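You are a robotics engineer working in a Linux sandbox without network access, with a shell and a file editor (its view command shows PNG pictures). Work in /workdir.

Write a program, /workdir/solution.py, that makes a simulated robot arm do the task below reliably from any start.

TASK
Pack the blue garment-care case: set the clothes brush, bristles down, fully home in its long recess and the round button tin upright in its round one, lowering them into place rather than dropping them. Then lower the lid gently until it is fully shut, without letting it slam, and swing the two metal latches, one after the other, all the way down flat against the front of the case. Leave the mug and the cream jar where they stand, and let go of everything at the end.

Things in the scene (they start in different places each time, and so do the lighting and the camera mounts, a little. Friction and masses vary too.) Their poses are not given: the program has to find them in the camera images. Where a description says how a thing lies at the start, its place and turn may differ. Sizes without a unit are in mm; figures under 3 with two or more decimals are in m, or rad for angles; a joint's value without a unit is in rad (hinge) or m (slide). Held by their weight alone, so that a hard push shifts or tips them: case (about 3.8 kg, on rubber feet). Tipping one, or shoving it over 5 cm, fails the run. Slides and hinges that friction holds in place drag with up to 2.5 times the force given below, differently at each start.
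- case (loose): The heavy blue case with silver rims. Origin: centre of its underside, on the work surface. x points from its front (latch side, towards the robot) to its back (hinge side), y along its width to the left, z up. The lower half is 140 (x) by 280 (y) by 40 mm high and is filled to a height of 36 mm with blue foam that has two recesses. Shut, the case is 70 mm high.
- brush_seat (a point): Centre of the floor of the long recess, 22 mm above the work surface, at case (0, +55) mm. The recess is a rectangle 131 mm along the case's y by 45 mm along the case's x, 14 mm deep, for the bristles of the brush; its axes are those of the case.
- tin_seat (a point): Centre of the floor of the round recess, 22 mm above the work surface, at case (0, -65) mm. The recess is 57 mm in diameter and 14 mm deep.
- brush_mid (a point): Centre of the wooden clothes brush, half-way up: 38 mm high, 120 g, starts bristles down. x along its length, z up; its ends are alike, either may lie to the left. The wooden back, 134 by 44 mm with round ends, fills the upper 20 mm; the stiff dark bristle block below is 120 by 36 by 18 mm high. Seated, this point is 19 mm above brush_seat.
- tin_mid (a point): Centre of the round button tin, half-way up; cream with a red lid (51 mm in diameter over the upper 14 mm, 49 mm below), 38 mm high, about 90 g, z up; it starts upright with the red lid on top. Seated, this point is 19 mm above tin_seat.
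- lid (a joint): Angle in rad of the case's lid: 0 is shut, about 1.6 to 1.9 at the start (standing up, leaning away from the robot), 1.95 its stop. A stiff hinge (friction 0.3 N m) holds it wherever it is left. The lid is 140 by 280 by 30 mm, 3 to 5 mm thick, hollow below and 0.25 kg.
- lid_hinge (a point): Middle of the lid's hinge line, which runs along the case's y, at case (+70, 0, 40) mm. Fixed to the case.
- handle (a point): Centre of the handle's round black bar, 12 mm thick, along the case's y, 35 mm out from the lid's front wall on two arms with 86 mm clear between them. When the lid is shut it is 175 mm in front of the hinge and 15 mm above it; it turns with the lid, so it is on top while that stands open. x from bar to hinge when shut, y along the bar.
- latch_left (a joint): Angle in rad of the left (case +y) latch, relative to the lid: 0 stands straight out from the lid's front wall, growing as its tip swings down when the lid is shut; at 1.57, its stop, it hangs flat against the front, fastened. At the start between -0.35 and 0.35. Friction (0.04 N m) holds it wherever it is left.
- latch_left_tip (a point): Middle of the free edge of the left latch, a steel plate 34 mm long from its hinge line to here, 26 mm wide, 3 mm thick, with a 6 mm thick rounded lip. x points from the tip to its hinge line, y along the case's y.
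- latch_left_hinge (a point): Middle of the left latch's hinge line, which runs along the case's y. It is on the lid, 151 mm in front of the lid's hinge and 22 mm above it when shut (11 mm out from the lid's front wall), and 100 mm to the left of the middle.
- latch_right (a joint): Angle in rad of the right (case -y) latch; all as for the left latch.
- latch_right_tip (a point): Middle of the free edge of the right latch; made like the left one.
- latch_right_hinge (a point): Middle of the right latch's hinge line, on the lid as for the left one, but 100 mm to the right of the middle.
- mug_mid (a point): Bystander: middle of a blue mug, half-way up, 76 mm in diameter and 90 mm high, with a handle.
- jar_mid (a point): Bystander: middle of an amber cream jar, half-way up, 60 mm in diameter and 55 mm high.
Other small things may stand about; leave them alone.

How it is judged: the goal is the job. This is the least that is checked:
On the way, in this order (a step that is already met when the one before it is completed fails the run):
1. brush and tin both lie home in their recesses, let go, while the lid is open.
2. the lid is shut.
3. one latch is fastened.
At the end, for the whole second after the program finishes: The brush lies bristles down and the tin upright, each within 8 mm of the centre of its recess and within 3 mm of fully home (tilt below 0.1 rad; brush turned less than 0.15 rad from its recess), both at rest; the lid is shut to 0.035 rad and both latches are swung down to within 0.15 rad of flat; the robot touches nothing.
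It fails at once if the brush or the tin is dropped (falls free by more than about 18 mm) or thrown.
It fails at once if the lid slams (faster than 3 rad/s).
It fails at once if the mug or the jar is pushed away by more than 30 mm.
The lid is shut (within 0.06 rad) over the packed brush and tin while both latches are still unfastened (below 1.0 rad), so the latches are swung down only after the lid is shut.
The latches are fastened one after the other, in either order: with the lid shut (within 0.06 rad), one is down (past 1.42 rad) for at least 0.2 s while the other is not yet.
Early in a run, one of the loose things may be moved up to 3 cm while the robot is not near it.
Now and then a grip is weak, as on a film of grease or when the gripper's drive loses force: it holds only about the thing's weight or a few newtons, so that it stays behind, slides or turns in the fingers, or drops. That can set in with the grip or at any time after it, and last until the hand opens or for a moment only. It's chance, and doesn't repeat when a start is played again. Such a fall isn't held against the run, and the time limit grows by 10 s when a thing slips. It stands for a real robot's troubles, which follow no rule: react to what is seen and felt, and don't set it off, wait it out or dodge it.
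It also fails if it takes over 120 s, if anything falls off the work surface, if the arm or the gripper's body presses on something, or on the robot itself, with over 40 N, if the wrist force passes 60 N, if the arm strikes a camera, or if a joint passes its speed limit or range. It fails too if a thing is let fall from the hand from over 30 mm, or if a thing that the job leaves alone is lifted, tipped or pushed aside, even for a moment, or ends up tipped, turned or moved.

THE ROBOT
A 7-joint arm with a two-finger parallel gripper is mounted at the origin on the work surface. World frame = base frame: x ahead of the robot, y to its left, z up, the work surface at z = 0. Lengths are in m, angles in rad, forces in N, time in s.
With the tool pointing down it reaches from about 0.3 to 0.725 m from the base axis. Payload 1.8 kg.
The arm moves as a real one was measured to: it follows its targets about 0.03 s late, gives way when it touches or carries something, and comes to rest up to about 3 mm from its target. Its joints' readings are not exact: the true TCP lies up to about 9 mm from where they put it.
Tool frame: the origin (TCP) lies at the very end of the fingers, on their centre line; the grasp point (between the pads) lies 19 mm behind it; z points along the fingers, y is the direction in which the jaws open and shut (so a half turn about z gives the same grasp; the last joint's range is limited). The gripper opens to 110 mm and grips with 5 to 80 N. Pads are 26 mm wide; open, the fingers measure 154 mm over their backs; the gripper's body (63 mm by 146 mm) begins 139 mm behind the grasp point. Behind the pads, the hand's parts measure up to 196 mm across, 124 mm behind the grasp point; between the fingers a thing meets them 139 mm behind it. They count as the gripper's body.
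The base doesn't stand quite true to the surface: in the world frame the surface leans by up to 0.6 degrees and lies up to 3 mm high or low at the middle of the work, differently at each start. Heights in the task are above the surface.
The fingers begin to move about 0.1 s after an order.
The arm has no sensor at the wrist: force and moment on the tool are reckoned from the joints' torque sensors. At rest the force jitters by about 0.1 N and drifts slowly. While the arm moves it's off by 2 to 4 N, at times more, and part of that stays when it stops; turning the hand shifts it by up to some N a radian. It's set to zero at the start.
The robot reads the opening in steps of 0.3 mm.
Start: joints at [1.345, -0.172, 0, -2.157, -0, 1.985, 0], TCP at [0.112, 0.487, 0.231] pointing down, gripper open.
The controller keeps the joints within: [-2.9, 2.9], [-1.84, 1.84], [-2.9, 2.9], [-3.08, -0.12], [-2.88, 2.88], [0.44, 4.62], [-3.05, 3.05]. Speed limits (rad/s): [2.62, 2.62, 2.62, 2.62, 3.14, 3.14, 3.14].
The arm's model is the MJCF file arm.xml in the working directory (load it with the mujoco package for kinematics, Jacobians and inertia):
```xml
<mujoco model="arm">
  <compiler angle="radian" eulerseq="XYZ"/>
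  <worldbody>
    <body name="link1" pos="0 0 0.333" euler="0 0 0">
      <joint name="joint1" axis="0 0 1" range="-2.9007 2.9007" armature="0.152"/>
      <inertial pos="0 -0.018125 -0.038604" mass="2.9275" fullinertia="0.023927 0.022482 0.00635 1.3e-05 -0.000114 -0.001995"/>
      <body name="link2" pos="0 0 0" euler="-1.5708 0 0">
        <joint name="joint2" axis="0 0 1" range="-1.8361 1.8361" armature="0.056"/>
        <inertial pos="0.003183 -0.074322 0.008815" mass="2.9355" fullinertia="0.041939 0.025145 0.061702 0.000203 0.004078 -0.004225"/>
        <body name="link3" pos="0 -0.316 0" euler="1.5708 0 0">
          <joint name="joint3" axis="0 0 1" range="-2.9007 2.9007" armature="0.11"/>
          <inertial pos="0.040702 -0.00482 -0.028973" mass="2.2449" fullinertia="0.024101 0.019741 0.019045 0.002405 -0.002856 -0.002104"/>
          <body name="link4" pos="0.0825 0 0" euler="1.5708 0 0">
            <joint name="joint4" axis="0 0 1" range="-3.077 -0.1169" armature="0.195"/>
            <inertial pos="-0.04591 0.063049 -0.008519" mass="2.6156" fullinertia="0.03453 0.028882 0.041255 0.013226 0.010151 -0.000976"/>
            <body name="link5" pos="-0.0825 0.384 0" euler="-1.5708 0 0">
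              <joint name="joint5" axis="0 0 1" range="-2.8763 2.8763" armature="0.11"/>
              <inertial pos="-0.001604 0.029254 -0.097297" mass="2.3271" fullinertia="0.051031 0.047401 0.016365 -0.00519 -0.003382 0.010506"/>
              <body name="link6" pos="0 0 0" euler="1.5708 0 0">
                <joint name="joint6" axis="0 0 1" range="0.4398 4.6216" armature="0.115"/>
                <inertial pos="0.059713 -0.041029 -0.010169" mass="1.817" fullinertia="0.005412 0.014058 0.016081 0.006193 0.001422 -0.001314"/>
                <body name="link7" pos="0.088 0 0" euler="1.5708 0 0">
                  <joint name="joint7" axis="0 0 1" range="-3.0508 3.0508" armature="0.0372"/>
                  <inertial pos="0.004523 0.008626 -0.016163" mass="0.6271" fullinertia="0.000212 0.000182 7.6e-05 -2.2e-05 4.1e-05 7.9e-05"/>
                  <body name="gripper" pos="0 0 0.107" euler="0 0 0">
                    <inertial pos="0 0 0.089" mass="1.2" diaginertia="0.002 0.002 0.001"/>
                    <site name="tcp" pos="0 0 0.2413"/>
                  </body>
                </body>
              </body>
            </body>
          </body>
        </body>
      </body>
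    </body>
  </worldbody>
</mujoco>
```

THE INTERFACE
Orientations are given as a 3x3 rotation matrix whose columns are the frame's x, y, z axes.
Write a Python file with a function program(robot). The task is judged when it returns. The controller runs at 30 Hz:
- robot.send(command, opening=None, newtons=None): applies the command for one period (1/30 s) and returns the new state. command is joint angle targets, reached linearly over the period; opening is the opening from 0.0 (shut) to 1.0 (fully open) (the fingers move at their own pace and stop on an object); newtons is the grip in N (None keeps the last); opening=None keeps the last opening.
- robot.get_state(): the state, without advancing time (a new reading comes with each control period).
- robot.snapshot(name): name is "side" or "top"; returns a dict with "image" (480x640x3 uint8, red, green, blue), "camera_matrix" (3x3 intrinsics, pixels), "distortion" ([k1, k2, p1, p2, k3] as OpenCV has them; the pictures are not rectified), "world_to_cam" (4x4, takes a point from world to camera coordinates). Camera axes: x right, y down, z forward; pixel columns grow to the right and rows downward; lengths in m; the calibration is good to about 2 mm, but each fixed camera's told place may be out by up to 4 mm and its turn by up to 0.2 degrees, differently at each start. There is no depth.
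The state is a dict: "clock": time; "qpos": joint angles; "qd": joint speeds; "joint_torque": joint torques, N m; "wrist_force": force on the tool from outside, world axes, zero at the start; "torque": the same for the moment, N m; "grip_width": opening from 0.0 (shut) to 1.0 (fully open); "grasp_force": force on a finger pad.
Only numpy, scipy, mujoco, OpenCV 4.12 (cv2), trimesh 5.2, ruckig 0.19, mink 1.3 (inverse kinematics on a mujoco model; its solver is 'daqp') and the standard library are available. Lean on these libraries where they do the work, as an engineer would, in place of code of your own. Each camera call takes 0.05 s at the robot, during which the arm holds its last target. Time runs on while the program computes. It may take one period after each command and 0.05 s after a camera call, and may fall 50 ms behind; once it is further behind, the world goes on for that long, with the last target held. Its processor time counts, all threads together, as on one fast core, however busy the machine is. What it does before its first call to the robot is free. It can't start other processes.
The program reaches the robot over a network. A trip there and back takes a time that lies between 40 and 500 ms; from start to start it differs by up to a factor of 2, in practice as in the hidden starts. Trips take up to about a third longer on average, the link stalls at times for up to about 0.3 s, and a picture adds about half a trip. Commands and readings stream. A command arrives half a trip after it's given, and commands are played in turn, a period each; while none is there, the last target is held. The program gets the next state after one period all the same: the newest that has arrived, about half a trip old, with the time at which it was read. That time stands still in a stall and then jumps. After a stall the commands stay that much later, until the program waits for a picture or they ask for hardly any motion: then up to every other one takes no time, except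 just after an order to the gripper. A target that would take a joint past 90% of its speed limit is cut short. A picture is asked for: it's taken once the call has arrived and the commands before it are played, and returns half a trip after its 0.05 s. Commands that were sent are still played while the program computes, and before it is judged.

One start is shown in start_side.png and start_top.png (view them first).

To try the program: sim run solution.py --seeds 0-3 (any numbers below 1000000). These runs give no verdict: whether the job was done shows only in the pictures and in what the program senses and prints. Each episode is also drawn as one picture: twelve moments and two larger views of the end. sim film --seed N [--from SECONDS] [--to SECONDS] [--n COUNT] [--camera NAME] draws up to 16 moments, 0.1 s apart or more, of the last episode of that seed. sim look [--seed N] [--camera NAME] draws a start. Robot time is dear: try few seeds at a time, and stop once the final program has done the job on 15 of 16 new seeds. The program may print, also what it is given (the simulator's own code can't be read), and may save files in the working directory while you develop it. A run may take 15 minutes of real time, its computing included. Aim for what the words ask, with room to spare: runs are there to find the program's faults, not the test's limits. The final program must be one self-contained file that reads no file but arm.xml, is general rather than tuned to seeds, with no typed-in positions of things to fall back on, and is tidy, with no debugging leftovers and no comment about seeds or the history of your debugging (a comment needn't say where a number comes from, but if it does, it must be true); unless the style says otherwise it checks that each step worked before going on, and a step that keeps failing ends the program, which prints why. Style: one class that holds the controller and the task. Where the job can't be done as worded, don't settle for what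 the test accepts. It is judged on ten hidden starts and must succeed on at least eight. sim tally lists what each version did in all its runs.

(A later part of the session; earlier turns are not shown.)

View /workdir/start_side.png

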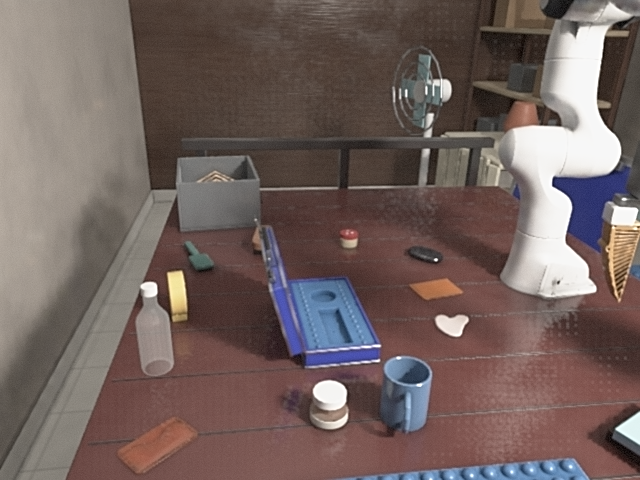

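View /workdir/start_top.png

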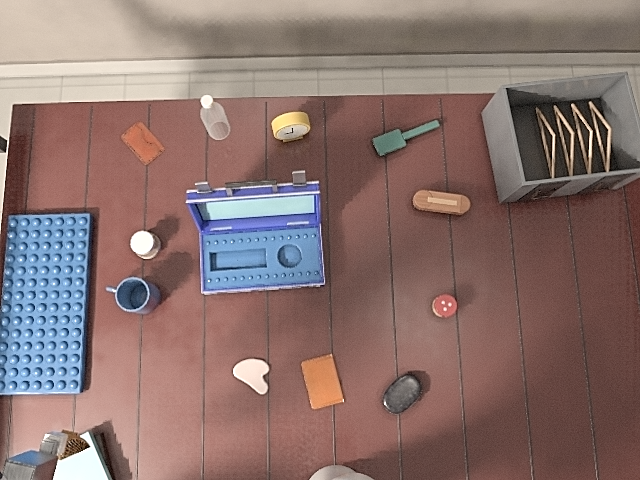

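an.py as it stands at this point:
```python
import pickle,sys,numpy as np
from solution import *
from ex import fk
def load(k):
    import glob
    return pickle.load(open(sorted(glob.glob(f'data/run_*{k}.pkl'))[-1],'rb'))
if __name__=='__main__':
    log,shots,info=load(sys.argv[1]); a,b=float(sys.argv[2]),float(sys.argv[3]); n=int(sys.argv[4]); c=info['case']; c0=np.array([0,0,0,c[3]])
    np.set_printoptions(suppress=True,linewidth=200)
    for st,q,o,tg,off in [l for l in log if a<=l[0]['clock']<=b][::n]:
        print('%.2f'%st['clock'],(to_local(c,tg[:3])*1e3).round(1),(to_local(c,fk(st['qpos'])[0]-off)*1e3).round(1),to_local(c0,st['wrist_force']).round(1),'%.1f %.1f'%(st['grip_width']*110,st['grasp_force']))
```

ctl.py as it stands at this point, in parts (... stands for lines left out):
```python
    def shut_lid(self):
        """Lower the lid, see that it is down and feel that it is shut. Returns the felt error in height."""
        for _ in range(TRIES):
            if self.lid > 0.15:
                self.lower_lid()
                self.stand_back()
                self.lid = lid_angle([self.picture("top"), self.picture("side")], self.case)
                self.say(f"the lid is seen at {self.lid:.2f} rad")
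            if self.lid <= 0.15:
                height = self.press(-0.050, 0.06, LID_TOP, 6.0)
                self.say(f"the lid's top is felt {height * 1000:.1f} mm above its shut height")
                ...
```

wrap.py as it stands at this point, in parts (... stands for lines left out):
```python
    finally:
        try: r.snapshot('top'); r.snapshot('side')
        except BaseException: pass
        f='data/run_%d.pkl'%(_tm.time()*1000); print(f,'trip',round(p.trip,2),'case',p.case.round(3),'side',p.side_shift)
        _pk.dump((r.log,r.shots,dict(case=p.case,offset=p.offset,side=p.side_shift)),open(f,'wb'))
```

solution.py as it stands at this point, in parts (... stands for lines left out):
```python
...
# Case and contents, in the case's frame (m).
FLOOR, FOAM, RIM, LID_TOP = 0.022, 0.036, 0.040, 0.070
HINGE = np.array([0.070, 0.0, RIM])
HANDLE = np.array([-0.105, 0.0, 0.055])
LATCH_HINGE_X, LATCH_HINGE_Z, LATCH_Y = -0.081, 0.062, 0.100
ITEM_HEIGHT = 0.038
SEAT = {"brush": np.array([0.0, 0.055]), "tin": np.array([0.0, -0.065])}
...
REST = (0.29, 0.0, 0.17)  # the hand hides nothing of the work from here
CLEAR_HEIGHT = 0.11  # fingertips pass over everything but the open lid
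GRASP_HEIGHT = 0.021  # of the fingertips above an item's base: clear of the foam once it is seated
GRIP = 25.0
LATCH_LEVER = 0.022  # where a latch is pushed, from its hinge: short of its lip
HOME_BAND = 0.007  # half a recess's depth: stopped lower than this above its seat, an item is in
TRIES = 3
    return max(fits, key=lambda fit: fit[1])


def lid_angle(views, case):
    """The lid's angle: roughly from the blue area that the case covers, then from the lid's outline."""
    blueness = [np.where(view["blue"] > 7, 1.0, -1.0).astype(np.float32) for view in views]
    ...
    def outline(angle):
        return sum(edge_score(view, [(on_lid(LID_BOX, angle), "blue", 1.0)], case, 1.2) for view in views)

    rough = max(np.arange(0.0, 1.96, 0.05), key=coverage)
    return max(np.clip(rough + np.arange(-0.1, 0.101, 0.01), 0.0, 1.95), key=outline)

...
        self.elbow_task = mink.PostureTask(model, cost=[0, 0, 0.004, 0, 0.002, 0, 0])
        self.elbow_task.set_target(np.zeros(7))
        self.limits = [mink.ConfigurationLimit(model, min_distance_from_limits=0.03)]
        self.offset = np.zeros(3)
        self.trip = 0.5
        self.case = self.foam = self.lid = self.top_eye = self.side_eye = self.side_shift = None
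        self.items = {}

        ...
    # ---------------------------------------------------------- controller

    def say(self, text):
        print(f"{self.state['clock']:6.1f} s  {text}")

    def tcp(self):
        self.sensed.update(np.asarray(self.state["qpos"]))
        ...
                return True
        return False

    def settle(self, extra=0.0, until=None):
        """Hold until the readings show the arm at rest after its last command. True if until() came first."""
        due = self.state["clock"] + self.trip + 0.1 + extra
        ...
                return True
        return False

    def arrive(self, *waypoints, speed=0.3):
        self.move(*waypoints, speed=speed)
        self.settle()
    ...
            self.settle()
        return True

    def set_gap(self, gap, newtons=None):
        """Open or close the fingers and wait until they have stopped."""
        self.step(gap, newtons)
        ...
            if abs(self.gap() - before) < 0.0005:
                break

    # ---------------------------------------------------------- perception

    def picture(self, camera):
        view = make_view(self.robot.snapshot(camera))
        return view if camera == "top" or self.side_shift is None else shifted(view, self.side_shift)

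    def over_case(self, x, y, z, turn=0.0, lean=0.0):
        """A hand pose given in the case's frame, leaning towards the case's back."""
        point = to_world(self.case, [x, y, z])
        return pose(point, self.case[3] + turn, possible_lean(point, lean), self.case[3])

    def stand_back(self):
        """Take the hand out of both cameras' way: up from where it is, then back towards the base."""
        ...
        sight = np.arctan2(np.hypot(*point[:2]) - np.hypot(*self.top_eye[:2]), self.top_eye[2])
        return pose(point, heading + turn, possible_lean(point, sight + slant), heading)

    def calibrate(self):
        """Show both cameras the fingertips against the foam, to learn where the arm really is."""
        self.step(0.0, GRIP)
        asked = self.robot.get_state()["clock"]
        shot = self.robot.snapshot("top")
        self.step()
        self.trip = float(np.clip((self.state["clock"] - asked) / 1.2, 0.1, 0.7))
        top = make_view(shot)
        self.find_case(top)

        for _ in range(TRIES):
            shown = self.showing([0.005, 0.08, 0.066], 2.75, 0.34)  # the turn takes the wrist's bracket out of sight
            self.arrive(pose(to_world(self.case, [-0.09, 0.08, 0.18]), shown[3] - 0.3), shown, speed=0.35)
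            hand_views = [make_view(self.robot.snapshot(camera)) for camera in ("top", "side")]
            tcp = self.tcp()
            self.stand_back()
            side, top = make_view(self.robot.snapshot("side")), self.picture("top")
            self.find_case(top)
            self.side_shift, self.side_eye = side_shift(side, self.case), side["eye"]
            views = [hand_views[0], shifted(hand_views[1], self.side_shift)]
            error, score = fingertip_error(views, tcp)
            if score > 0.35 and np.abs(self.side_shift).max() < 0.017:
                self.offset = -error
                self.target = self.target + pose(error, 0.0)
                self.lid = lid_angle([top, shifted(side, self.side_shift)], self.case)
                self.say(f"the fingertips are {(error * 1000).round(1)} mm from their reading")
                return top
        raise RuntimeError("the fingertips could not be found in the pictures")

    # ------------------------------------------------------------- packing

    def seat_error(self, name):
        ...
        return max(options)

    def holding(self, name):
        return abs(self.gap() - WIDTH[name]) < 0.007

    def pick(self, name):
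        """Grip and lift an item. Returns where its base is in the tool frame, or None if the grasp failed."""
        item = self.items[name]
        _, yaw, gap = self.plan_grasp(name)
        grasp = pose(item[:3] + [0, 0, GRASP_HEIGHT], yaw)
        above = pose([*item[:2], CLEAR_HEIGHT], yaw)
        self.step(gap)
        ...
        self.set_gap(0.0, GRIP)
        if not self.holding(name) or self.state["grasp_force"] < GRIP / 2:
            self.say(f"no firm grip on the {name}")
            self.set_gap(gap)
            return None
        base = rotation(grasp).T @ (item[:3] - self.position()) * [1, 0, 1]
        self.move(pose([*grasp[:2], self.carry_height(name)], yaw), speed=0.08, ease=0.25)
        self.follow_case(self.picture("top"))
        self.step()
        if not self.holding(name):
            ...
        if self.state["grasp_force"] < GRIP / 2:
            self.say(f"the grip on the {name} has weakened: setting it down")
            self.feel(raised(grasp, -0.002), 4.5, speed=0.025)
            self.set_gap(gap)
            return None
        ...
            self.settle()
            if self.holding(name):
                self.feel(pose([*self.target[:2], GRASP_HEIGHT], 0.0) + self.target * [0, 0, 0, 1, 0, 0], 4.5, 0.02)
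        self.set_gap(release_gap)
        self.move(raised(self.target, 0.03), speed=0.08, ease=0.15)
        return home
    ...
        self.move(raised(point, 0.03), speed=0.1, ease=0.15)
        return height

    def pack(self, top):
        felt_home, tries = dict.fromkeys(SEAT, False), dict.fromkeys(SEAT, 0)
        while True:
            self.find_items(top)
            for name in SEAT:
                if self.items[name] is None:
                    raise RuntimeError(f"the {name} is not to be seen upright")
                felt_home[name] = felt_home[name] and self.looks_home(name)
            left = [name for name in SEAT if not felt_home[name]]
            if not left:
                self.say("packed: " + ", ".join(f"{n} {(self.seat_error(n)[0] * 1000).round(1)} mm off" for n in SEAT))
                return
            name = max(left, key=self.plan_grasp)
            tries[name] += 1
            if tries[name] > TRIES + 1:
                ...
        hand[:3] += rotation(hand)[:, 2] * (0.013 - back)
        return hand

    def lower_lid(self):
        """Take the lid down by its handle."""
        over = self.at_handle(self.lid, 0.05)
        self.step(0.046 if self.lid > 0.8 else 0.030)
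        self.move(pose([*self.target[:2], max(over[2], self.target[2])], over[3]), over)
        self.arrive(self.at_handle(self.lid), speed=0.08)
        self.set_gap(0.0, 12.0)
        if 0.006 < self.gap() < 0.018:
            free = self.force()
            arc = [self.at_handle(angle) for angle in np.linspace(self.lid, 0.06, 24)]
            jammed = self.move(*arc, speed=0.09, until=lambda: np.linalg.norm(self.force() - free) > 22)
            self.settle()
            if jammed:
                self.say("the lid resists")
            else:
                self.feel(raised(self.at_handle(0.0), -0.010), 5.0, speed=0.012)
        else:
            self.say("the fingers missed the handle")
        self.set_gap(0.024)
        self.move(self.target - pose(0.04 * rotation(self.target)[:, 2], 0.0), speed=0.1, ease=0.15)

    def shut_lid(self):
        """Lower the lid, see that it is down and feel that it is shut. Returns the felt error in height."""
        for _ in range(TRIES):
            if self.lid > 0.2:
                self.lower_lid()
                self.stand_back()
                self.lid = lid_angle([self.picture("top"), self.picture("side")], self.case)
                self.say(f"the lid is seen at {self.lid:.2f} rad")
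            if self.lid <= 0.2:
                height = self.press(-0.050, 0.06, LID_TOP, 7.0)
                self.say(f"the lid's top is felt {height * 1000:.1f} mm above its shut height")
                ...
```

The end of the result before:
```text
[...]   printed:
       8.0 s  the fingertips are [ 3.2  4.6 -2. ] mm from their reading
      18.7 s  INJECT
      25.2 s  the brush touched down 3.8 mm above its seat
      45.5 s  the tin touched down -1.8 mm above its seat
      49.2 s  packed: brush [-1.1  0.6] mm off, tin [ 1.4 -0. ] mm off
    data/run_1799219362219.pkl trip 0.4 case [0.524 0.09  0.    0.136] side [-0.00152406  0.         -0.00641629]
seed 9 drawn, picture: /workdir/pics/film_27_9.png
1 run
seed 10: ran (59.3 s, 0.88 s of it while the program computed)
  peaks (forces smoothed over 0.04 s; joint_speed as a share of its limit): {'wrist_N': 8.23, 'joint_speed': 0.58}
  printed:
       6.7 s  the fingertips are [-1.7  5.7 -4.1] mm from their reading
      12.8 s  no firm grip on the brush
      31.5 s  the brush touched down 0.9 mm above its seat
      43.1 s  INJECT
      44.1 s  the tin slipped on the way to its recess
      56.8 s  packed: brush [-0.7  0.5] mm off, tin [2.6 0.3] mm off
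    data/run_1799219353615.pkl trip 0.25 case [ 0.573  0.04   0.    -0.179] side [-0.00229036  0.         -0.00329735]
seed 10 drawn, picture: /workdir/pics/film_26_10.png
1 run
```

```bash
cd /workdir; python an.py 3615 11.3 14 3; echo; python an.py 2219 18.3 26 7; sim film --seed 10 --from 42.8 --to 46 --n 8; sim film --seed 9 --from 18.5 --to 26 --n 8
```

View /workdir/pics/film_26_10.png

```text
11.36 [  41.3 -311.8   25.3] [  41.7 -312.3   34.9] [-1.2 -0.3 -0.9] 75.9 0.0
11.47 [  41.2 -311.7   22.4] [  41.9 -312.4   34.9] [-1.1 -0.3 -0.1] 75.9 0.0
11.57 [  41.2 -311.7   21.9] [  41.5 -312.2   33.6] [-0.7 -0.2  0.4] 75.9 0.0
11.67 [  41.2 -311.7   21.9] [  41.2 -312.1   29.7] [-1.3  0.1  0.3] 75.9 0.0
11.77 [  41.2 -311.7   21.9] [  41.3 -312.1   24.8] [-1.  -0.1 -0.5] 75.9 0.0
11.88 [  41.2 -311.7   21.9] [  41.4 -312.1   21.5] [-1.1 -0.5 -0.1] 75.9 0.0
11.96 [  41.2 -311.7   21.9] [  41.5 -312.1   20.9] [-1.5 -0.2 -0.1] 75.9 0.0
12.07 [  41.2 -311.7   21.9] [  41.6 -312.2   21. ] [-1.2 -0.   0. ] 75.9 0.0
12.18 [  41.2 -311.7   21.9] [  41.6 -312.2   21. ] [-1.2 -0.1  0. ] 75.9 0.0
12.24 [  41.2 -311.7   21.9] [  41.6 -312.2   21. ] [-1.2 -0.1  0.1] 71.2 0.0
12.38 [  41.2 -311.7   21.9] [  41.6 -312.2   21. ] [-1.2 -0.2  0.1] 41.7 25.0
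12.48 [  41.2 -311.7   21.9] [  41.6 -312.2   21. ] [-1.2 -0.1  0. ] 41.7 25.0
12.57 [  41.2 -311.7   21.9] [  41.6 -312.2   21. ] [-1.3 -0.1  0.1] 43.0 7.4
12.65 [  41.2 -311.7   21.9] [  41.6 -312.2   21. ] [-1.2 -0.1  0.1] 43.6 2.8
12.78 [  41.2 -311.7   21.9] [  41.6 -312.2   21. ] [-1.1 -0.1  0.1] 43.6 2.6
12.88 [  41.2 -311.7   21.9] [  41.6 -312.2   21. ] [-1.1 -0.1  0.1] 43.6 2.6
12.96 [  41.2 -311.7   21.9] [  41.6 -312.2   21. ] [-1.1 -0.1  0.1] 43.6 2.6
12.96 [  41.2 -311.7   21.9] [  41.6 -312.2   21. ] [-1.1 -0.1  0.1] 43.6 2.6
13.18 [  41.2 -311.7   21.9] [  41.6 -312.2   21. ] [-1.2 -0.1  0.2] 52.7 0.0
13.27 [  41.2 -311.7   21.9] [  41.6 -312.2   21. ] [-1.1 -0.2  0.1] 72.2 0.0
13.33 [  41.2 -311.7   21.9] [  41.6 -312.2   21. ] [-1.2 -0.1  0.1] 75.1 0.0
13.47 [  41.2 -311.7   21.9] [  41.6 -312.2   21. ] [-1.1 -0.1  0.1] 75.9 0.0
13.57 [  41.2 -311.7   21.9] [  41.6 -312.2   21. ] [-1.1 -0.1  0.2] 75.9 0.0
13.68 [  41.2 -311.7   21.9] [  41.6 -312.2   21. ] [-1.1 -0.1  0.1] 75.9 0.0
13.76 [  41.2 -311.7   23.5] [  41.6 -312.2   21. ] [-1.1 -0.1  0.1] 75.9 0.0
13.88 [  41.2 -311.7   28.8] [  41.6 -312.2   21. ] [-1.1 -0.1  0.2] 75.9 0.0
13.97 [  41.1 -311.7   39.9] [  41.9 -312.2   21.5] [-1.2 -0.3 -0.5] 75.9 0.0

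18.32 [-13.5  49.3  77. ] [-30.5 -10.   77.5] [-0.7  0.2 -2.3] 41.7 25.0
18.55 [-12.  55.  77.] [-19.8  29.9  76.6] [ 0.4  1.4 -2.5] 41.7 25.0
18.80 [-12.  55.  77.] [-14.   53.3  76.2] [-0.3  2.1 -2.1] 41.7 25.0
19.02 [-12.  55.  77.] [-13.2  54.1  76.2] [-0.6  0.6 -1.8] 41.7 25.0
19.88 [-11.9  55.   77. ] [-13.2  54.1  76.2] [-0.4  0.6 -1.8] 42.8 25.0
20.08 [-10.6  55.2  76.5] [-13.2  54.1  76.2] [-1.5  0.4 -1.1] 41.7 26.2
20.34 [-7.8 55.6 75.6] [-13.3  54.3  75.6] [-0.7  0.5 -2.2] 41.5 25.0
20.56 [-4.5 56.  74.5] [-12.1  54.6  74.8] [-1.7 -0.3 -1.6] 41.5 25.0
20.82 [-1.6 56.4 72. ] [-7.9 55.3 73.8] [-0.3 -0.4 -1.3] 41.5 25.0
21.05 [-0.2 56.6 67.1] [-4.5 56.  72.3] [ 0.1 -0.3 -2.3] 41.5 25.0
21.28 [ 0.  56.7 64.8] [-5.4 55.8 69.9] [-2.7  0.5 -3.6] 41.5 25.0
21.49 [ 0.  56.7 64.7] [ 1.7 56.9 65.8] [ 1.   1.3 -2.6] 41.5 25.0
21.72 [ 0.  56.7 64.7] [ 0.1 56.7 63.4] [-0.3  1.6 -3.1] 41.5 25.0
21.99 [-0.  56.7 64.6] [ 0.1 56.7 63.4] [-0.2  1.7 -3.2] 41.5 25.0
22.22 [-0.1 56.6 63.5] [ 0.1 56.7 63.4] [-0.2  1.7 -3.3] 41.5 25.0
22.46 [-0.1 56.6 61.3] [-0.  56.7 63.2] [-0.   1.7 -3.2] 41.5 25.0
22.68 [-0.1 56.6 59. ] [-0.5 56.6 62.3] [ 0.3  1.4 -2.9] 41.5 25.0
22.90 [-0.1 56.6 56.7] [-0.5 56.6 59.8] [-0.4  1.  -2.8] 41.5 25.0
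23.09 [-0.1 56.6 54.3] [-0.5 56.6 58.1] [-0.8  1.  -2.6] 41.5 25.0
23.38 [-0.1 56.6 52. ] [-0.5 56.6 55.2] [-0.6  1.5 -2.8] 41.5 25.0
23.62 [-0.1 56.6 49.7] [-0.5 56.6 52.7] [-0.3  1.1 -3. ] 41.5 25.0
23.86 [-0.1 56.6 47.3] [-0.5 56.6 50.4] [-0.9  0.8 -2.8] 41.5 25.0
24.08 [-0.1 56.6 45. ] [-0.5 56.6 48.1] [-0.7  0.2 -2.7] 41.5 25.0
24.31 [-0.1 56.6 42.7] [-0.3 56.6 46.7] [-1.   0.3 -0.3] 41.5 25.0
24.50 [-0.1 56.6 40.8] [-0.3 56.7 46.6] [-1.5  0.2  3.1] 41.5 25.0
24.72 [-0.1 56.6 44.8] [-0.3 56.7 46.4] [-2.5  0.1  7.5] 41.5 25.0
25.01 [-0.1 56.6 44.8] [-0.2 56.7 46.4] [-2.4  0.1  6.7] 41.5 25.0
25.26 [-0.1 56.6 44.8] [-0.1 56.7 46.5] [-2.2  0.2  4.7] 41.5 25.0
25.46 [-0.1 56.6 44.8] [-0.1 56.7 46.5] [-2.2  0.2  4.7] 41.5 25.0
25.66 [-0.1 56.6 44.8] [-0.1 56.7 46.5] [-1.1  0.2  2. ] 43.0 5.4
25.89 [-0.1 56.6 44.8] [-0.1 56.7 44.5] [-0.8 -0.1 -1.4] 51.9 0.0
picture: /workdir/pics/part_2_10.png
picture: /workdir/pics/part_3_9.png
```

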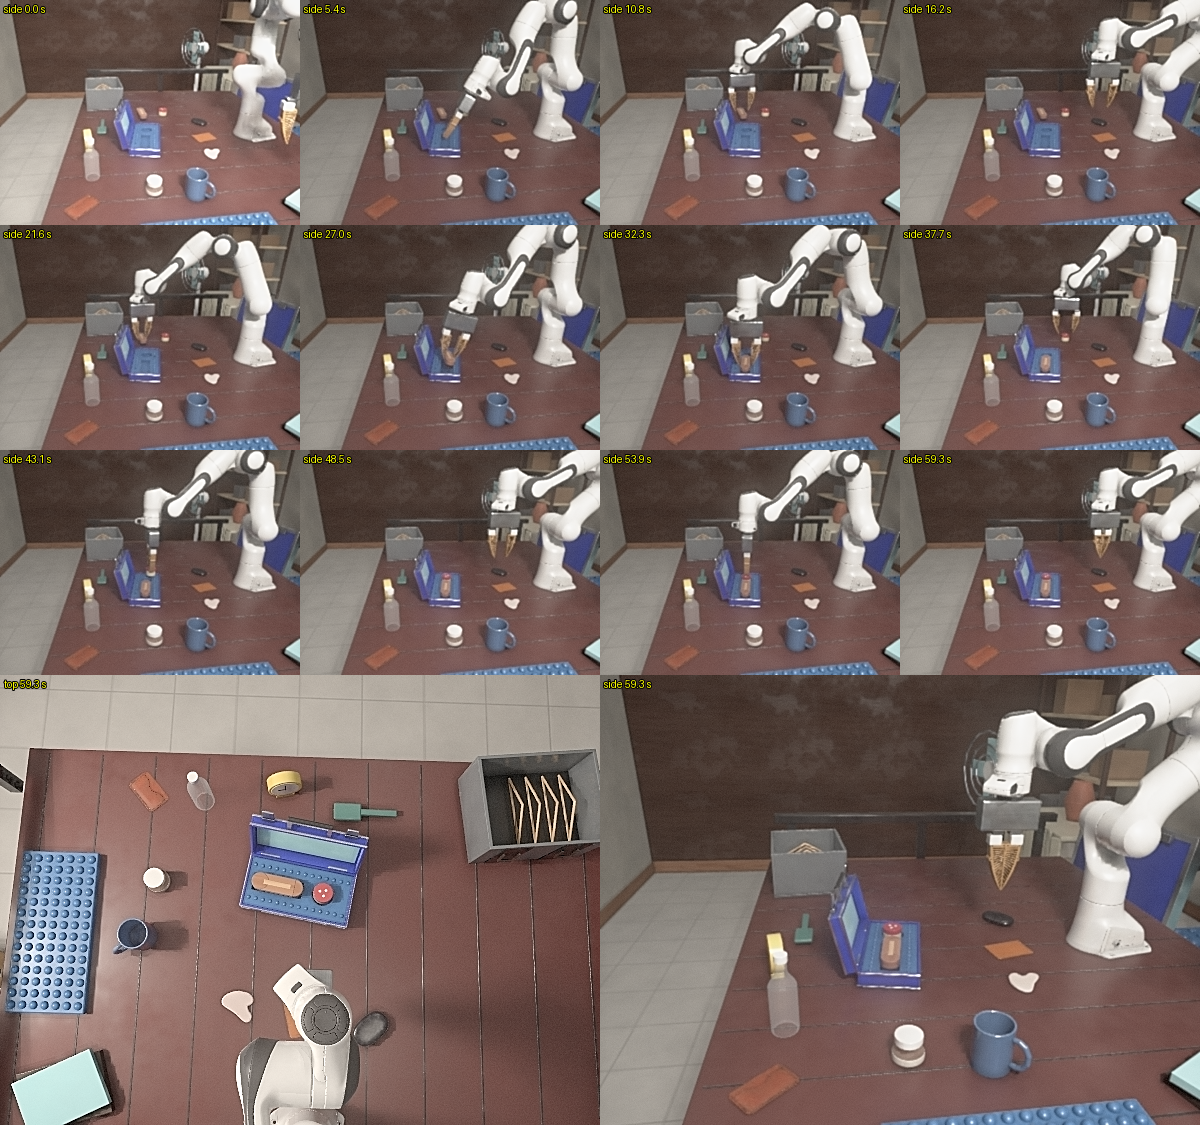

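```bash
cd /workdir; python - <<'E'
s=open('solution.py').read()
def rep(a,b):
    global s
    assert s.count(a)==1,a
    s=s.replace(a,b)
def between(a,b,new):
    global s
    i=s.index(a); j=s.index(b,i); s=s[:i]+new+s[j:]
s='''"""Packs the garment-care case, shuts its lid and fastens its latches.

Things are found by fitting their known outlines to the camera pictures. The arm's readings are tied
to the pictures by showing both cameras the fingertips, and each held item is measured once more just
before it goes in. Every contact is approached slowly and judged by force and by where the arm stops.
"""
'''+s
rep('        self.trip = 0.5\n','        self.picture_times = [0.5]  # a picture takes about as long as a command takes to show in the readings\n')
between('    def settle(','    def arrive','''    def settle(self, until=None):
        """Hold until the readings show the arm at rest after its last command. True if until() came first."""
        due = self.clock() + 0.1 + 0.75 * np.median(self.picture_times)
        while self.clock() < due or (np.abs(self.state["qd"]).max() > 0.015 and self.clock() < due + 0.8):
            self.step()
            if until is not None and until():
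                return True
        return False

''')
rep('''{self.state['clock']:6.1f} s  {text}")
''','''{self.clock():6.1f} s  {text}")

    def clock(self):
        return self.state["clock"]
''')
between('    def set_gap(','    # ---------------------------------------------------------- perception','''    def wait(self, seconds, until=lambda: False):
        due = self.clock() + seconds
        while self.clock() < due and not until():
            self.step()

    def release(self, gap):
        self.step(gap)
        self.wait(2.0, lambda: self.gap() > gap - 0.002)

    def grip(self, width, newtons, open_gap):
        """Close on a thing of this width, again if the grip is weak. True once it is held firmly."""
        for _ in range(TRIES):
            self.step(0.0, newtons)
            self.wait(2.5, lambda: self.state["grasp_force"] > 1.0 or self.gap() < 0.002)
            self.wait(0.35)
            found = self.spans(width)
            if found and self.state["grasp_force"] > newtons / 2:
                return True
            self.release(open_gap)
            if not found:
                break
            self.say("the grip is weak")
        return False

    def spans(self, width):
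        return -0.007 < self.gap() - width < 0.004  # the fingers bend a little as they grip

''')
between('    def picture(','    def over_case','''    def picture(self, camera):
        asked = self.clock()
        shot = self.robot.snapshot(camera)
        self.state = self.robot.get_state()
        self.picture_times.append(self.clock() - asked)
        view = make_view(shot)
        return view if camera == "top" else shifted(view, self.side_shift)

''')
rep(' = self.side_eye = self.side_shift = None',' = self.side_eye = None')
rep('self.offset = np.zeros(3)\n','self.offset, self.side_shift = np.zeros(3), np.zeros(3)\n')
between('    def calibrate(','    # ------------------------------------------------------------- packing','''    def calibrate(self):
        """Show both cameras the fingertips against the foam, to learn where the arm really is.

        Returns a clear top view.
        """
        self.step(0.0, GRIP)
        self.find_case(self.picture("top"))
        for _ in range(TRIES):
            shown = self.showing([0.005, 0.08, 0.066], 2.75, 0.34)  # the turn takes the wrist's bracket out of sight
            self.arrive(pose(to_world(self.case, [-0.09, 0.08, 0.18]), shown[3] - 0.3), shown, speed=0.35)
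            hand_top, hand_side, tcp = self.picture("top"), self.picture("side"), self.tcp()
            self.stand_back()
            side, top = self.picture("side"), self.picture("top")
            self.find_case(top)
            shift = side_shift(side, self.case)
            error, score = fingertip_error([hand_top, shifted(hand_side, shift)], tcp)
            if score > 0.35 and np.abs(shift).max() < 0.017 and np.abs(error).max() < 0.018:
                self.offset, self.side_shift, self.side_eye = -error, shift, side["eye"]
                self.target = self.target + pose(error, 0.0)
                self.lid = lid_angle([top, shifted(side, shift)], self.case, least=1.4)
                self.say(f"the fingertips are {(error * 1000).round(1)} mm from their reading")
                return top
        raise RuntimeError("the fingertips could not be found in the pictures")

''')
rep('def lid_angle(views, case):','def lid_angle(views, case, least=0.0):')
rep('np.arange(0.0, 1.96, 0.05)','np.arange(least, 1.96, 0.05)')
rep('return abs(self.gap() - WIDTH[name]) < 0.007','return self.spans(WIDTH[name])')
between('        grasp = pose(item[:3]','        self.follow_case(self.picture("top"))','''        lean = self.lid_lean(gap) if item[2] > 0 else 0.0
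        grasp = pose(item[:3] + [0, 0, GRASP_HEIGHT], yaw, lean, self.case[3])
        above = raised(grasp, CLEAR_HEIGHT - grasp[2])
        self.step(gap)
        self.arrive(*self.way_round_lid(above), above, raised(grasp, 0.030))
        if self.feel(grasp + self.droop(), 7.0, speed=0.035):
            self.say(f"the fingers met something on the way down to the {name}")
            return None
        if not self.grip(WIDTH[name], GRIP, gap):
            self.say(f"no firm grip on the {name}")
            return None
        base = rotation(grasp).T @ (item[:3] - self.position()) * [1, 0, 1]
        self.move(raised(grasp, self.carry_height(name) - grasp[2]), speed=0.08, ease=0.25)
''')
s=s.replace('self.set_gap(gap)','self.release(gap)').replace('self.set_gap(release_gap)','self.release(release_gap)')
between('    def lower_lid(','    def shut_lid','''    def lower_lid(self):
        """Take the lid down by its handle, as far as the grip holds."""
        over, gap = self.at_handle(self.lid, 0.05), 0.046 if self.lid > 0.8 else 0.030
        self.step(gap)
        self.move(pose([*self.target[:2], max(over[2], self.target[2])], over[3]), over)
        self.arrive(self.at_handle(self.lid), speed=0.08)
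        if self.grip(BAR, HANDLE_GRIP, gap):
            free = self.force()

            def trouble():
                return (not self.spans(BAR) or self.state["grasp_force"] < HANDLE_GRIP / 3
                        or np.linalg.norm(self.force() - free) > 22.0)

            arc = [self.at_handle(angle) for angle in np.linspace(self.lid, 0.06, 24)]
            interrupted = self.move(*arc, speed=0.09, until=trouble)
            self.settle()
            if interrupted:
                self.say("the grip on the handle has failed, or the lid resists")
            else:
                self.feel(raised(self.at_handle(0.0), -0.010), 5.0, speed=0.012)
            self.release(max(BAR + 0.012, self.gap()))
        else:
            self.say("no firm grip on the handle")
        self.move(self.target - pose(0.07 * rotation(self.target)[:, 2], 0.0), speed=0.12, ease=0.15)

''')
rep('GRIP = 25.0\n','GRIP, HANDLE_GRIP = 25.0, 12.0  # the handle\'s bar has to turn between the pads\n')
rep('HANDLE = np.array([-0.105, 0.0, 0.055])\n','HANDLE, BAR = np.array([-0.105, 0.0, 0.055]), 0.012\n')
s=s.replace('self.lid > 0.2','self.lid > 0.15').replace('self.lid <= 0.2','self.lid <= 0.15')
between('    def pack(','            left = [','''    def pack(self, top):
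        """Seat both items. One counts as packed when it has been both felt and seen to be home."""
        felt_home, tries = dict.fromkeys(SEAT, False), dict.fromkeys(SEAT, 0)
        while True:
            self.find_items(top)
            if any(frame is None for frame in self.items.values()):
                self.wait(1.0)
                self.find_items(self.picture("top"))
            for name in SEAT:
                if self.items[name] is None:
                    raise RuntimeError(f"the {name} is not to be seen upright")
                felt_home[name] = felt_home[name] and self.looks_home(name)
''')
rep('''        for _ in range(TRIES):
            if self.lid > 0.15''','''        for _ in range(TRIES + 1):
            if self.lid > 0.15''')
open('solution.py','w').write(s)
E
sed -i "s/round(p.trip,2)/np.median(p.picture_times).round(2)/" wrap.py; sed -n '185,700p' solution.py; awk 'length>120' solution.py
```

```text

def lid_angle(views, case, least=0.0):
    """The lid's angle: roughly from the blue area that the case covers, then from the lid's outline."""
    blueness = [np.where(view["blue"] > 7, 1.0, -1.0).astype(np.float32) for view in views]

    def coverage(angle):
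        total = 0.0
        for view, blue in zip(views, blueness):
            mask = np.zeros(blue.shape, np.uint8)
            for part in (BASE_BOX, on_lid(LID_BOX, angle)):
                pixels = np.round(project(view, to_world(case, part))).astype(np.int32)
                cv2.fillConvexPoly(mask, cv2.convexHull(pixels), 1)
            total += cv2.mean(blue, mask)[0] * cv2.countNonZero(mask)
        return total

    def outline(angle):
        return sum(edge_score(view, [(on_lid(LID_BOX, angle), "blue", 1.0)], case, 1.2) for view in views)

    rough = max(np.arange(least, 1.96, 0.05), key=coverage)
    return max(np.clip(rough + np.arange(-0.1, 0.101, 0.01), 0.0, 1.95), key=outline)


def side_shift(view, case):
    """How far the side camera sees the case from where the top camera does, across its line of sight."""
    def score(v, reach=0.8):
        return edge_score(view, FOAM_OUTLINES, case + [v[0], 0, v[1], 0], reach)
    rough = max(itertools.product(np.arange(-0.018, 0.0181, 0.003), repeat=2), key=lambda v: score(v, 1.5))
    x, z = maximise(score, rough, [0.001, 0.001])
    # The recesses' walls shade off too softly to give the height; the rim around the foam does.
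    rim = [(FOAM_FACE * [1, 1, 0] + [0, 0, RIM], "foam", 1.0)]
    z = max(z + np.arange(-0.004, 0.0071, 0.0005), key=lambda z: edge_score(view, rim, case + [x, 0, z, 0]))
    return np.array([x, 0.0, z])


def shifted(view, shift):
    """The view with its camera's place corrected, so that what it saw shifted is seen in place."""
    projection = view["projection"].copy()
    projection[:, 3] += projection[:, :3] @ shift
    return {**view, "projection": projection}


def fingertip_error(views, tcp):
    """The shift from the TCP's reading that lays the fingertips on both pictures, and the poorer of the two scores."""
    fingers = FINGERS @ tcp.rotation().as_matrix().T + tcp.translation()

    def score(view, shift, reach):
        at, steps = edge_steps(view, fingers + shift, "warm", reach, count=240)
        from_tip = np.linalg.norm(at - project(view, (tcp.translation() + shift)[None]), axis=1)
        return np.average(np.arcsinh(steps / 30), weights=np.clip((18 - from_tip) / 4, 0, 1))

    grid = np.array(list(itertools.product(np.arange(-0.015, 0.0151, 0.006), repeat=3)))
    best = max(grid, key=lambda shift: sum(score(view, shift, 3.0) for view in views))
    for reach in (2.0, 1.3):
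        best = maximise(lambda shift: sum(score(view, shift, reach) for view in views), best, [0.002] * 3)
    return best, min(score(view, best, 1.3) for view in views)


# -------------------------------------------------------------- hand poses
# A pose is (x, y, z, yaw, lean x, lean y): the TCP, the hand's turn about the vertical (0: jaws
# along y), and the horizontal vector, in rad, towards which the fingers swing from straight down.

def pose(point, yaw, lean=0.0, heading=0.0):
    return np.array([*point, yaw, lean * np.cos(heading), lean * np.sin(heading)])


def raised(hand, height):
    return hand + [0, 0, height, 0, 0, 0]


def rotation(hand):
    turn = Rotation.from_rotvec([hand[5], -hand[4], 0]) * Rotation.from_rotvec([0, 0, hand[3]])
    return turn.as_matrix() * [1, -1, -1]


def possible_lean(point, wanted):
    """As much of an outward lean as the elbow can fold for."""
    return float(np.clip((np.hypot(*point[:2]) - 0.305) / 0.348, 0.0, wanted))


def wrapped(angle):
    """The angle modulo a half turn, nearest to zero."""
    return (angle + np.pi / 2) % np.pi - np.pi / 2


def distance_to_box(points, centre, half_sizes):
    return np.linalg.norm(np.maximum(np.abs(points[:, :2] - centre) - half_sizes, 0), axis=1).min()


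class CasePacker:
    """Packs the case, shuts it and latches it.

    All places are those of the top camera; self.offset leads from there to the arm's own readings.
    """

    def __init__(self, robot):
        self.robot = robot
        model = mujoco.MjModel.from_xml_path("arm.xml")
        self.solver, self.sensed = mink.Configuration(model), mink.Configuration(model)
        self.reach_task = mink.FrameTask("tcp", "site", position_cost=1.0, orientation_cost=0.3)
        self.elbow_task = mink.PostureTask(model, cost=[0, 0, 0.004, 0, 0.002, 0, 0])
        self.elbow_task.set_target(np.zeros(7))
        self.limits = [mink.ConfigurationLimit(model, min_distance_from_limits=0.03)]
        self.offset, self.side_shift = np.zeros(3), np.zeros(3)
        self.picture_times = [0.5]  # a picture takes about as long as a command takes to show in the readings
        self.case = self.foam = self.lid = self.top_eye = self.side_eye = None
        self.items = {}

        self.state = robot.get_state()
        self.joints = np.array(self.state["qpos"])
        start = self.tcp().rotation().as_matrix()
        self.target = pose(self.position(), np.arctan2(start[1, 0], start[0, 0]))

    # ---------------------------------------------------------- controller

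    def say(self, text):
        print(f"{self.clock():6.1f} s  {text}")

    def clock(self):
        return self.state["clock"]

    def tcp(self):
        self.sensed.update(np.asarray(self.state["qpos"]))
        return self.sensed.get_transform_frame_to_world("tcp", "site")

    def position(self):
        return self.tcp().translation() - self.offset

    def force(self):
        return np.array(self.state["wrist_force"])

    def gap(self):
        return self.state["grip_width"] * MAX_GAP

    def step(self, gap=None, newtons=None):
        self.state = self.robot.send(self.joints, None if gap is None else gap / MAX_GAP, newtons)

    def solve(self, joints, hand):
        goal = mink.SE3.from_rotation_and_translation(mink.SO3.from_matrix(rotation(hand)), hand[:3] + self.offset)
        self.reach_task.set_target(goal)
        self.solver.update(joints)
        for _ in range(2):
            self.solver.integrate_inplace(mink.solve_ik(self.solver, [self.reach_task, self.elbow_task], 1.0, "daqp",
                                                        damping=1e-4, limits=self.limits), 1.0)
        if np.linalg.norm(self.reach_task.compute_error(self.solver)[:3]) > 0.004:
            raise RuntimeError(f"the arm cannot reach {hand[:3].round(3)}")
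        return self.solver.q.copy()

    def move(self, *waypoints, speed=0.3, ease=0.35, until=None):
        """Go through the waypoints with rounded corners. True if until() cut the move short."""
        poses = np.array([self.target, *waypoints])
        legs = np.diff(poses, axis=0)
        times = np.cumsum([0, *np.max([np.linalg.norm(legs[:, :3], axis=1) / speed, np.abs(legs[:, 3]) / 1.1,
                                       np.linalg.norm(legs[:, 4:], axis=1) / 0.45], axis=0) + 1e-6])
        window = 2 * round(ease * RATE / 2) + 1
        ticks = np.arange(-window + 1, np.ceil(times[-1] * RATE) + window) / RATE
        path = np.column_stack([np.interp(ticks, times, column) for column in poses.T])
        for _ in range(2):
            path = uniform_filter1d(path, window, axis=0, mode="nearest")
        for hand in path[1:]:
            joints = self.solve(self.joints, hand)
            while np.abs(joints - self.joints).max() > MAX_JOINT_STEP:
                self.joints = self.joints + (joints - self.joints) * MAX_JOINT_STEP / np.abs(joints - self.joints).max()
                self.step()
            self.joints, self.target = joints, hand
            self.step()
            if until is not None and until():
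                return True
        return False

    def settle(self, until=None):
        """Hold until the readings show the arm at rest after its last command. True if until() came first."""
        due = self.clock() + 0.1 + 0.75 * np.median(self.picture_times)
        while self.clock() < due or (np.abs(self.state["qd"]).max() > 0.015 and self.clock() < due + 0.8):
            self.step()
            if until is not None and until():
                return True
        return False

    def arrive(self, *waypoints, speed=0.3):
        self.move(*waypoints, speed=speed)
        self.settle()

    def droop(self):
        """What to add to nearby targets to make up for the arm coming to rest a little off."""
        return pose(np.clip(self.target[:3] - self.position(), -0.003, 0.003), 0.0)

    def feel(self, goal, newtons, speed=0.010, free=None, rest=True):
        """Creep to the goal until something pushes back, compared with now or with free. True if it did.

        With rest, the arm is then left leaning lightly on what it met.
        """
        start, free = self.target, self.force() if free is None else free
        way = (goal - start) / np.linalg.norm((goal - start)[:3])

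        def resisted():
            return (free - self.force()) @ way[:3] > newtons

        if not (self.move(goal, speed=speed, ease=0.07, until=resisted) or self.settle(until=resisted)):
            return False
        if rest:
            contact = start + way * ((self.position() - start[:3]) @ way[:3])
            self.move(contact + way * newtons / STIFFNESS, speed=0.04, ease=0.07)
            self.settle()
        return True

    def wait(self, seconds, until=lambda: False):
        due = self.clock() + seconds
        while self.clock() < due and not until():
            self.step()

    def release(self, gap):
        self.step(gap)
        self.wait(2.0, lambda: self.gap() > gap - 0.002)

    def grip(self, width, newtons, open_gap):
        """Close on a thing of this width, again if the grip is weak. True once it is held firmly."""
        for _ in range(TRIES):
            self.step(0.0, newtons)
            self.wait(2.5, lambda: self.state["grasp_force"] > 1.0 or self.gap() < 0.002)
            self.wait(0.35)
            found = self.spans(width)
            if found and self.state["grasp_force"] > newtons / 2:
                return True
            self.release(open_gap)
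            if not found:
                break
            self.say("the grip is weak")
        return False

    def spans(self, width):
        return -0.007 < self.gap() - width < 0.004  # the fingers bend a little as they grip

    # ---------------------------------------------------------- perception

    def picture(self, camera):
        asked = self.clock()
        shot = self.robot.snapshot(camera)
        self.state = self.robot.get_state()
        self.picture_times.append(self.clock() - asked)
        view = make_view(shot)
        return view if camera == "top" else shifted(view, self.side_shift)

    def over_case(self, x, y, z, turn=0.0, lean=0.0):
        """A hand pose given in the case's frame, leaning towards the case's back."""
        point = to_world(self.case, [x, y, z])
        return pose(point, self.case[3] + turn, possible_lean(point, lean), self.case[3])

    def stand_back(self):
        """Take the hand out of both cameras' way: up from where it is, then back towards the base."""
        rest = pose(REST, np.pi / 2)
        up = raised(self.target, max(0.0, CLEAR_HEIGHT - self.target[2]))
        self.move(up, *self.way_round_lid(up), rest)

    def way_round_lid(self, hand):
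        """A waypoint, if one is needed, between the front of the case and a hand pose beside it."""
        x, y, z = to_local(self.case, hand[:3])
        if y > -0.14 or x < -0.06:
            return []
        return [np.array([*to_world(self.case, [-0.08, min(y, -0.22), z]), *hand[3:]])]

    def find_case(self, top):
        """Locate the open, empty case: anywhere in reach at first, later near where it was."""
        centre, radius = ((0, 0), 0.72) if self.case is None else (self.case, 0.05)
        self.case, score = find(top, "foam", FOAM_FACE, np.arange(-0.8, 0.81, 0.08), FOAM_OUTLINES, centre, radius)
        if score < 1.8:
            raise RuntimeError("the open case is not to be seen")
        self.foam, self.top_eye = fit_frame(top, FOAM_OUTLINES[:1], self.case), top["eye"]

    def follow_case(self, top):
        """If the case has moved, follow it by the foam's border, which shows whatever lies in the recesses."""
        yaws = self.foam[3] + np.arange(-0.24, 0.25, 0.08)
        foam, score = find(top, "foam", FOAM_FACE, yaws, FOAM_OUTLINES[:1], self.foam, 0.05)
        change = foam - self.foam
        if score > 0.3 and np.linalg.norm(change * [1, 1, 0, 0.1]) > 0.002:
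            self.say(f"the case has moved by {np.linalg.norm(change[:2]) * 1000:.0f} mm")
            self.case, self.foam = self.case + change, foam

    def ground_under(self, name, frame):
        """The height on which an item stands at this place."""
        x, y, _ = to_local(self.case, frame[:3])
        if abs(x) > 0.075 or abs(y) > 0.145:
            return 0.0
        return float(np.interp(np.linalg.norm([x, y] - SEAT[name]), [0.010, 0.030], [FLOOR, FOAM]))

    def find_items(self, top):
        """Where the brush and the tin stand upright; None for one that does not."""
        for name, channel, yaws, least in (("brush", "wood", np.arange(-1.5, 1.6, 0.15), 1.3),
                                           ("tin", "crimson", [0.0], 0.8)):
            shape = oval(WIDTH[name] / 2, HALF_SPINE[name], (ITEM_HEIGHT,))
            frame, score = find(top, channel, shape, yaws, ITEM_OUTLINES[name], (0, 0), 0.8,
                                lambda frame: self.ground_under(name, frame))
            self.items[name] = frame if score > least else None

    def showing(self, point, turn, slant):
        """A pose over a point of the case that leans by slant beyond the top camera's line of sight."""
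        point = to_world(self.case, point)
        heading = np.arctan2(point[1], point[0])
        sight = np.arctan2(np.hypot(*point[:2]) - np.hypot(*self.top_eye[:2]), self.top_eye[2])
        return pose(point, heading + turn, possible_lean(point, sight + slant), heading)

    def calibrate(self):
        """Show both cameras the fingertips against the foam, to learn where the arm really is.

        Returns a clear top view.
        """
        self.step(0.0, GRIP)
        self.find_case(self.picture("top"))
        for _ in range(TRIES):
            shown = self.showing([0.005, 0.08, 0.066], 2.75, 0.34)  # the turn takes the wrist's bracket out of sight
            self.arrive(pose(to_world(self.case, [-0.09, 0.08, 0.18]), shown[3] - 0.3), shown, speed=0.35)
            hand_top, hand_side, tcp = self.picture("top"), self.picture("side"), self.tcp()
            self.stand_back()
            side, top = self.picture("side"), self.picture("top")
            self.find_case(top)
            shift = side_shift(side, self.case)
            error, score = fingertip_error([hand_top, shifted(hand_side, shift)], tcp)
            if score > 0.35 and np.abs(shift).max() < 0.017 and np.abs(error).max() < 0.018:
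                self.offset, self.side_shift, self.side_eye = -error, shift, side["eye"]
                self.target = self.target + pose(error, 0.0)
                self.lid = lid_angle([top, shifted(side, shift)], self.case, least=1.4)
                self.say(f"the fingertips are {(error * 1000).round(1)} mm from their reading")
                return top
        raise RuntimeError("the fingertips could not be found in the pictures")

    # ------------------------------------------------------------- packing

    def seat_error(self, name):
        """An item's place and turn relative to its recess."""
        frame = self.items[name]
        turn = wrapped(frame[3] - self.case[3]) if name == "brush" else 0.0
        return to_local(self.case, frame[:3])[:2] - SEAT[name], turn

    def looks_home(self, name):
        if self.items[name] is None:
            return False
        shift, turn = self.seat_error(name)
        return np.linalg.norm(shift) < 0.0075 and abs(turn) < 0.1

    def lid_lean(self, gap):
        """The lean that keeps the finger mounts off a steep lid while the jaws work across the case."""
        room = 0.068 - 0.140 * np.cos(self.lid) - (gap / 2 + MOUNT_WIDTH)
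        return float(np.clip((0.010 - room) / 0.125, 0.0, 0.08))

    def plan_grasp(self, name):
        """The merit, hand yaw and jaw gap of the grasp that best clears the case and the other item."""
        item, other_name = self.items[name], "tin" if name == "brush" else "brush"
        other = self.items[other_name]
        across = self.case[3] + np.pi / 2
        yaws = [across + wrapped(item[3] - self.case[3])] if name == "brush" else across - np.arange(-3, 5) * np.pi / 8
        options = []
        for yaw, margin in itertools.product(yaws, (0.032, 0.020, 0.012)):
            if np.arctan2(item[1], item[0]) - yaw < -2.9:
                yaw -= np.pi
            gap, hand = WIDTH[name] + margin, [*item[:3], yaw]
            tips = to_world(hand, box((-0.013, 0, 0.013), np.outer([-1, 1], [gap / 2, gap / 2 + 0.011]).ravel(), (0,)))
            top = to_world(hand, np.vstack([box((-0.032, 0.032), (-0.073, 0.073), (0,)),
                                            box((-0.016, 0.016), np.array([-1, 1]) * (gap / 2 + MOUNT_WIDTH), (0,))]))
            room = [0.012, distance_to_box(to_local(self.case, top), [0.12 - 0.12 * np.cos(self.lid), 0], [0.05, 0.142])]
            if item[2] == 0:
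                room.append(distance_to_box(to_local(self.case, tips), [0, 0], [0.073, 0.143]))
            if other is not None:
                room.append(distance_to_box(to_local(other, tips), [0, 0], [0, HALF_SPINE[other_name]])
                            - WIDTH[other_name] / 2)
            merit = min(room) + 0.1 * margin * (min(room) > 0) - 0.001 * abs(yaw - across) - 0.001 * margin
            options.append((merit + 0.005 * (name == "brush"), yaw, gap))
        return max(options)

    def holding(self, name):
        return self.spans(WIDTH[name])

    def pick(self, name):
        """Grip and lift an item. Returns where its base is in the tool frame, or None if the grasp failed."""
        item = self.items[name]
        _, yaw, gap = self.plan_grasp(name)
        lean = self.lid_lean(gap) if item[2] > 0 else 0.0
        grasp = pose(item[:3] + [0, 0, GRASP_HEIGHT], yaw, lean, self.case[3])
        above = raised(grasp, CLEAR_HEIGHT - grasp[2])
        self.step(gap)
        self.arrive(*self.way_round_lid(above), above, raised(grasp, 0.030))
        if self.feel(grasp + self.droop(), 7.0, speed=0.035):
            self.say(f"the fingers met something on the way down to the {name}")
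            return None
        if not self.grip(WIDTH[name], GRIP, gap):
            self.say(f"no firm grip on the {name}")
            return None
        base = rotation(grasp).T @ (item[:3] - self.position()) * [1, 0, 1]
        self.move(raised(grasp, self.carry_height(name) - grasp[2]), speed=0.08, ease=0.25)
        self.follow_case(self.picture("top"))
        self.step()
        if not self.holding(name):
            self.say(f"the {name} slipped as it was lifted")
            return None
        if self.state["grasp_force"] < GRIP / 2:
            self.say(f"the grip on the {name} has weakened: setting it down")
            self.feel(raised(grasp, -0.002), 4.5, speed=0.025)
            self.release(gap)
            return None
        return base

    def carry_height(self, name):
        over_other = any(other != name and frame is not None and frame[2] > 0 and not
                         (name == "tin" and self.looks_home(other)) for other, frame in self.items.items())
        return (FOAM + ITEM_HEIGHT + 0.006 if over_other else RIM + 0.016) + GRASP_HEIGHT

    def carry(self, name, *waypoints, speed):
        """Move a held item and come to rest. False, and cut short, if it is lost or runs into something."""
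        free = self.force()

        def trouble():
            return not self.holding(name) or np.linalg.norm(self.force() - free) > 15.0

        return not (self.move(*waypoints, speed=speed, until=trouble) or self.settle(until=trouble))

    def measure_brush(self, base):
        """Carry the brush over the case and show it to the top camera: where along the pads does it sit?"""
        turn = np.pi / 2 if self.target[3] > self.case[3] - 0.3 else -np.pi / 2
        shown = self.showing([-0.012, SEAT["brush"][1], self.target[2]], turn, 0.24)
        if not self.carry("brush", *self.way_in(shown[3]), shown, speed=0.2):
            return None
        top, axes = self.picture("top"), self.tcp().rotation().as_matrix()
        points = (ITEM_OUTLINES["brush"][0][0][:, [1, 0, 2]] * [1, 1, -1] + base) @ axes.T + self.position()

        def score(slide):
            return edge_score(top, [(points + slide * axes[:, 0], "yellow", 1.0)], np.zeros(4), 1.0)

        return base + [max(np.arange(-0.015, 0.0151, 0.0005), key=score), 0, 0]

    def measure_tin(self, base):
        """Carry the tin over the case and show it to the side camera: where along the pads does it sit?"""
        eye = to_local(self.case, self.side_eye)
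        past_lid = 0.035 - 0.130 * np.cos(self.lid) - (0.140 - SEAT["tin"][1]) * eye[0] / (eye[1] - 0.140)
        shown = self.over_case(np.clip(past_lid, -0.05, -0.008), SEAT["tin"][1], self.target[2])
        if not self.carry("tin", *self.way_in(shown[3]), shown, speed=0.2):
            return None
        side, axes = self.picture("side"), self.tcp().rotation().as_matrix()
        origin = self.position() + axes @ base

        def score(v, reach=1.0):
            return edge_score(side, TIN_SIDE_OUTLINES, [*(origin + v[0] * axes[:, 0] + [0, 0, v[1]]), 0.0], reach)

        grid = itertools.product(np.arange(-0.018, 0.0181, 0.003), np.arange(-0.015, 0.0061, 0.003))
        return base + [maximise(score, max(grid, key=lambda v: score(v, 1.5)), [0.001, 0.001])[0], 0, 0]

    def way_in(self, yaw):
        """The waypoint, if one is needed, that brings a carried item to the case's side in front of the lid."""
        x, y, z = to_local(self.case, self.target[:3])
        if y > -0.14 or x < -0.06:
            return []
        return [pose(to_world(self.case, [min(x, -0.018), max(y, -0.22), z]), yaw)]

    def lower(self, seat):
        """Lower the held item until it is stopped. Returns the height that is left above the seat."""
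        self.feel(raised(seat, -0.010), 4.5)
        return self.position()[2] - seat[2]

    def insert(self, name, seat):
        """Lower the held item into its recess, searching round if it lands on the edge. Returns the height left."""
        self.move(raised(seat, self.target[2] - seat[2] - 0.001), speed=0.02, ease=0.07)
        first = height = self.lower(seat)
        self.say(f"the {name} touched down {height * 1000:.1f} mm above its seat")
        for x, y in ((0, 1), (1, 0), (0, -1), (-1, 0), (0, 0)):
            if not (HOME_BAND < height < FOAM - FLOOR + HOME_BAND and self.holding(name)):
                break
            beside = seat + pose(to_world([0, 0, 0, self.case[3]], [0.0045 * x, 0.0045 * y, 0]), 0.0)
            self.move(raised(self.target, 0.005), raised(beside, first + 0.003), speed=0.03, ease=0.1)
            self.settle()
            height = self.lower(beside)
            self.say(f"searching: {height * 1000:.1f} mm above its seat")
        return height

    def place(self, name, base):
        """Carry a held item to its recess, lower it and let go. True if it was felt to reach the floor."""
        release_gap, home = WIDTH[name] + 0.008, False
        base = self.measure_brush(base) if name == "brush" else self.measure_tin(base)
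        if base is not None:
            turn = np.copysign(np.pi / 2, self.target[3] - self.case[3]) if name == "brush" else 0.0
            seat = self.over_case(*SEAT[name], FLOOR, turn, self.lid_lean(release_gap) if name == "brush" else 0.0)
            seat[:3] -= rotation(seat) @ base
            hover = FOAM - FLOOR + 0.008
            over = raised(seat, max(hover + 0.008, self.target[2] - seat[2] - 0.004))
        if base is not None and self.carry(name, over, raised(seat, hover), speed=0.08):
            height = self.insert(name, seat + self.droop() * [1, 1, 0, 0, 0, 0])
            home = -0.006 < height < HOME_BAND and self.holding(name)
        else:
            self.say(f"the {name} slipped on the way to its recess")
            self.settle()
            if self.holding(name):
                self.feel(pose([*self.target[:2], GRASP_HEIGHT], 0.0) + self.target * [0, 0, 0, 1, 0, 0], 4.5, 0.02)
        self.release(release_gap)
        self.move(raised(self.target, 0.03), speed=0.08, ease=0.15)
        return home

    def press(self, x, y, z, newtons):
        """Press shut fingers down on a point of the case. Returns how much higher than z they stop."""
        point = self.over_case(x, y, z)
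        self.step(0.0, GRIP)
        self.arrive(pose([*point[:2], CLEAR_HEIGHT], point[3]), raised(point, 0.018))
        self.feel(raised(point, -0.009), newtons, speed=0.012)
        height = self.position()[2] - z
        self.move(raised(point, 0.03), speed=0.1, ease=0.15)
        return height

    def pack(self, top):
        """Seat both items. One counts as packed when it has been both felt and seen to be home."""
        felt_home, tries = dict.fromkeys(SEAT, False), dict.fromkeys(SEAT, 0)
        while True:
            self.find_items(top)
            if any(frame is None for frame in self.items.values()):
                self.wait(1.0)
                self.find_items(self.picture("top"))
            for name in SEAT:
                if self.items[name] is None:
                    raise RuntimeError(f"the {name} is not to be seen upright")
                felt_home[name] = felt_home[name] and self.looks_home(name)
            left = [name for name in SEAT if not felt_home[name]]
            if not left:
            "wood": np.clip(np.minimum(g - b, 1.5 * (r - g)), 0, 50), "crimson": np.clip(r - g - 2 * np.abs(g - b), 40, 150),
            room = [0.012, distance_to_box(to_local(self.case, top), [0.12 - 0.12 * np.cos(self.lid), 0], [0.05, 0.142])]
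```

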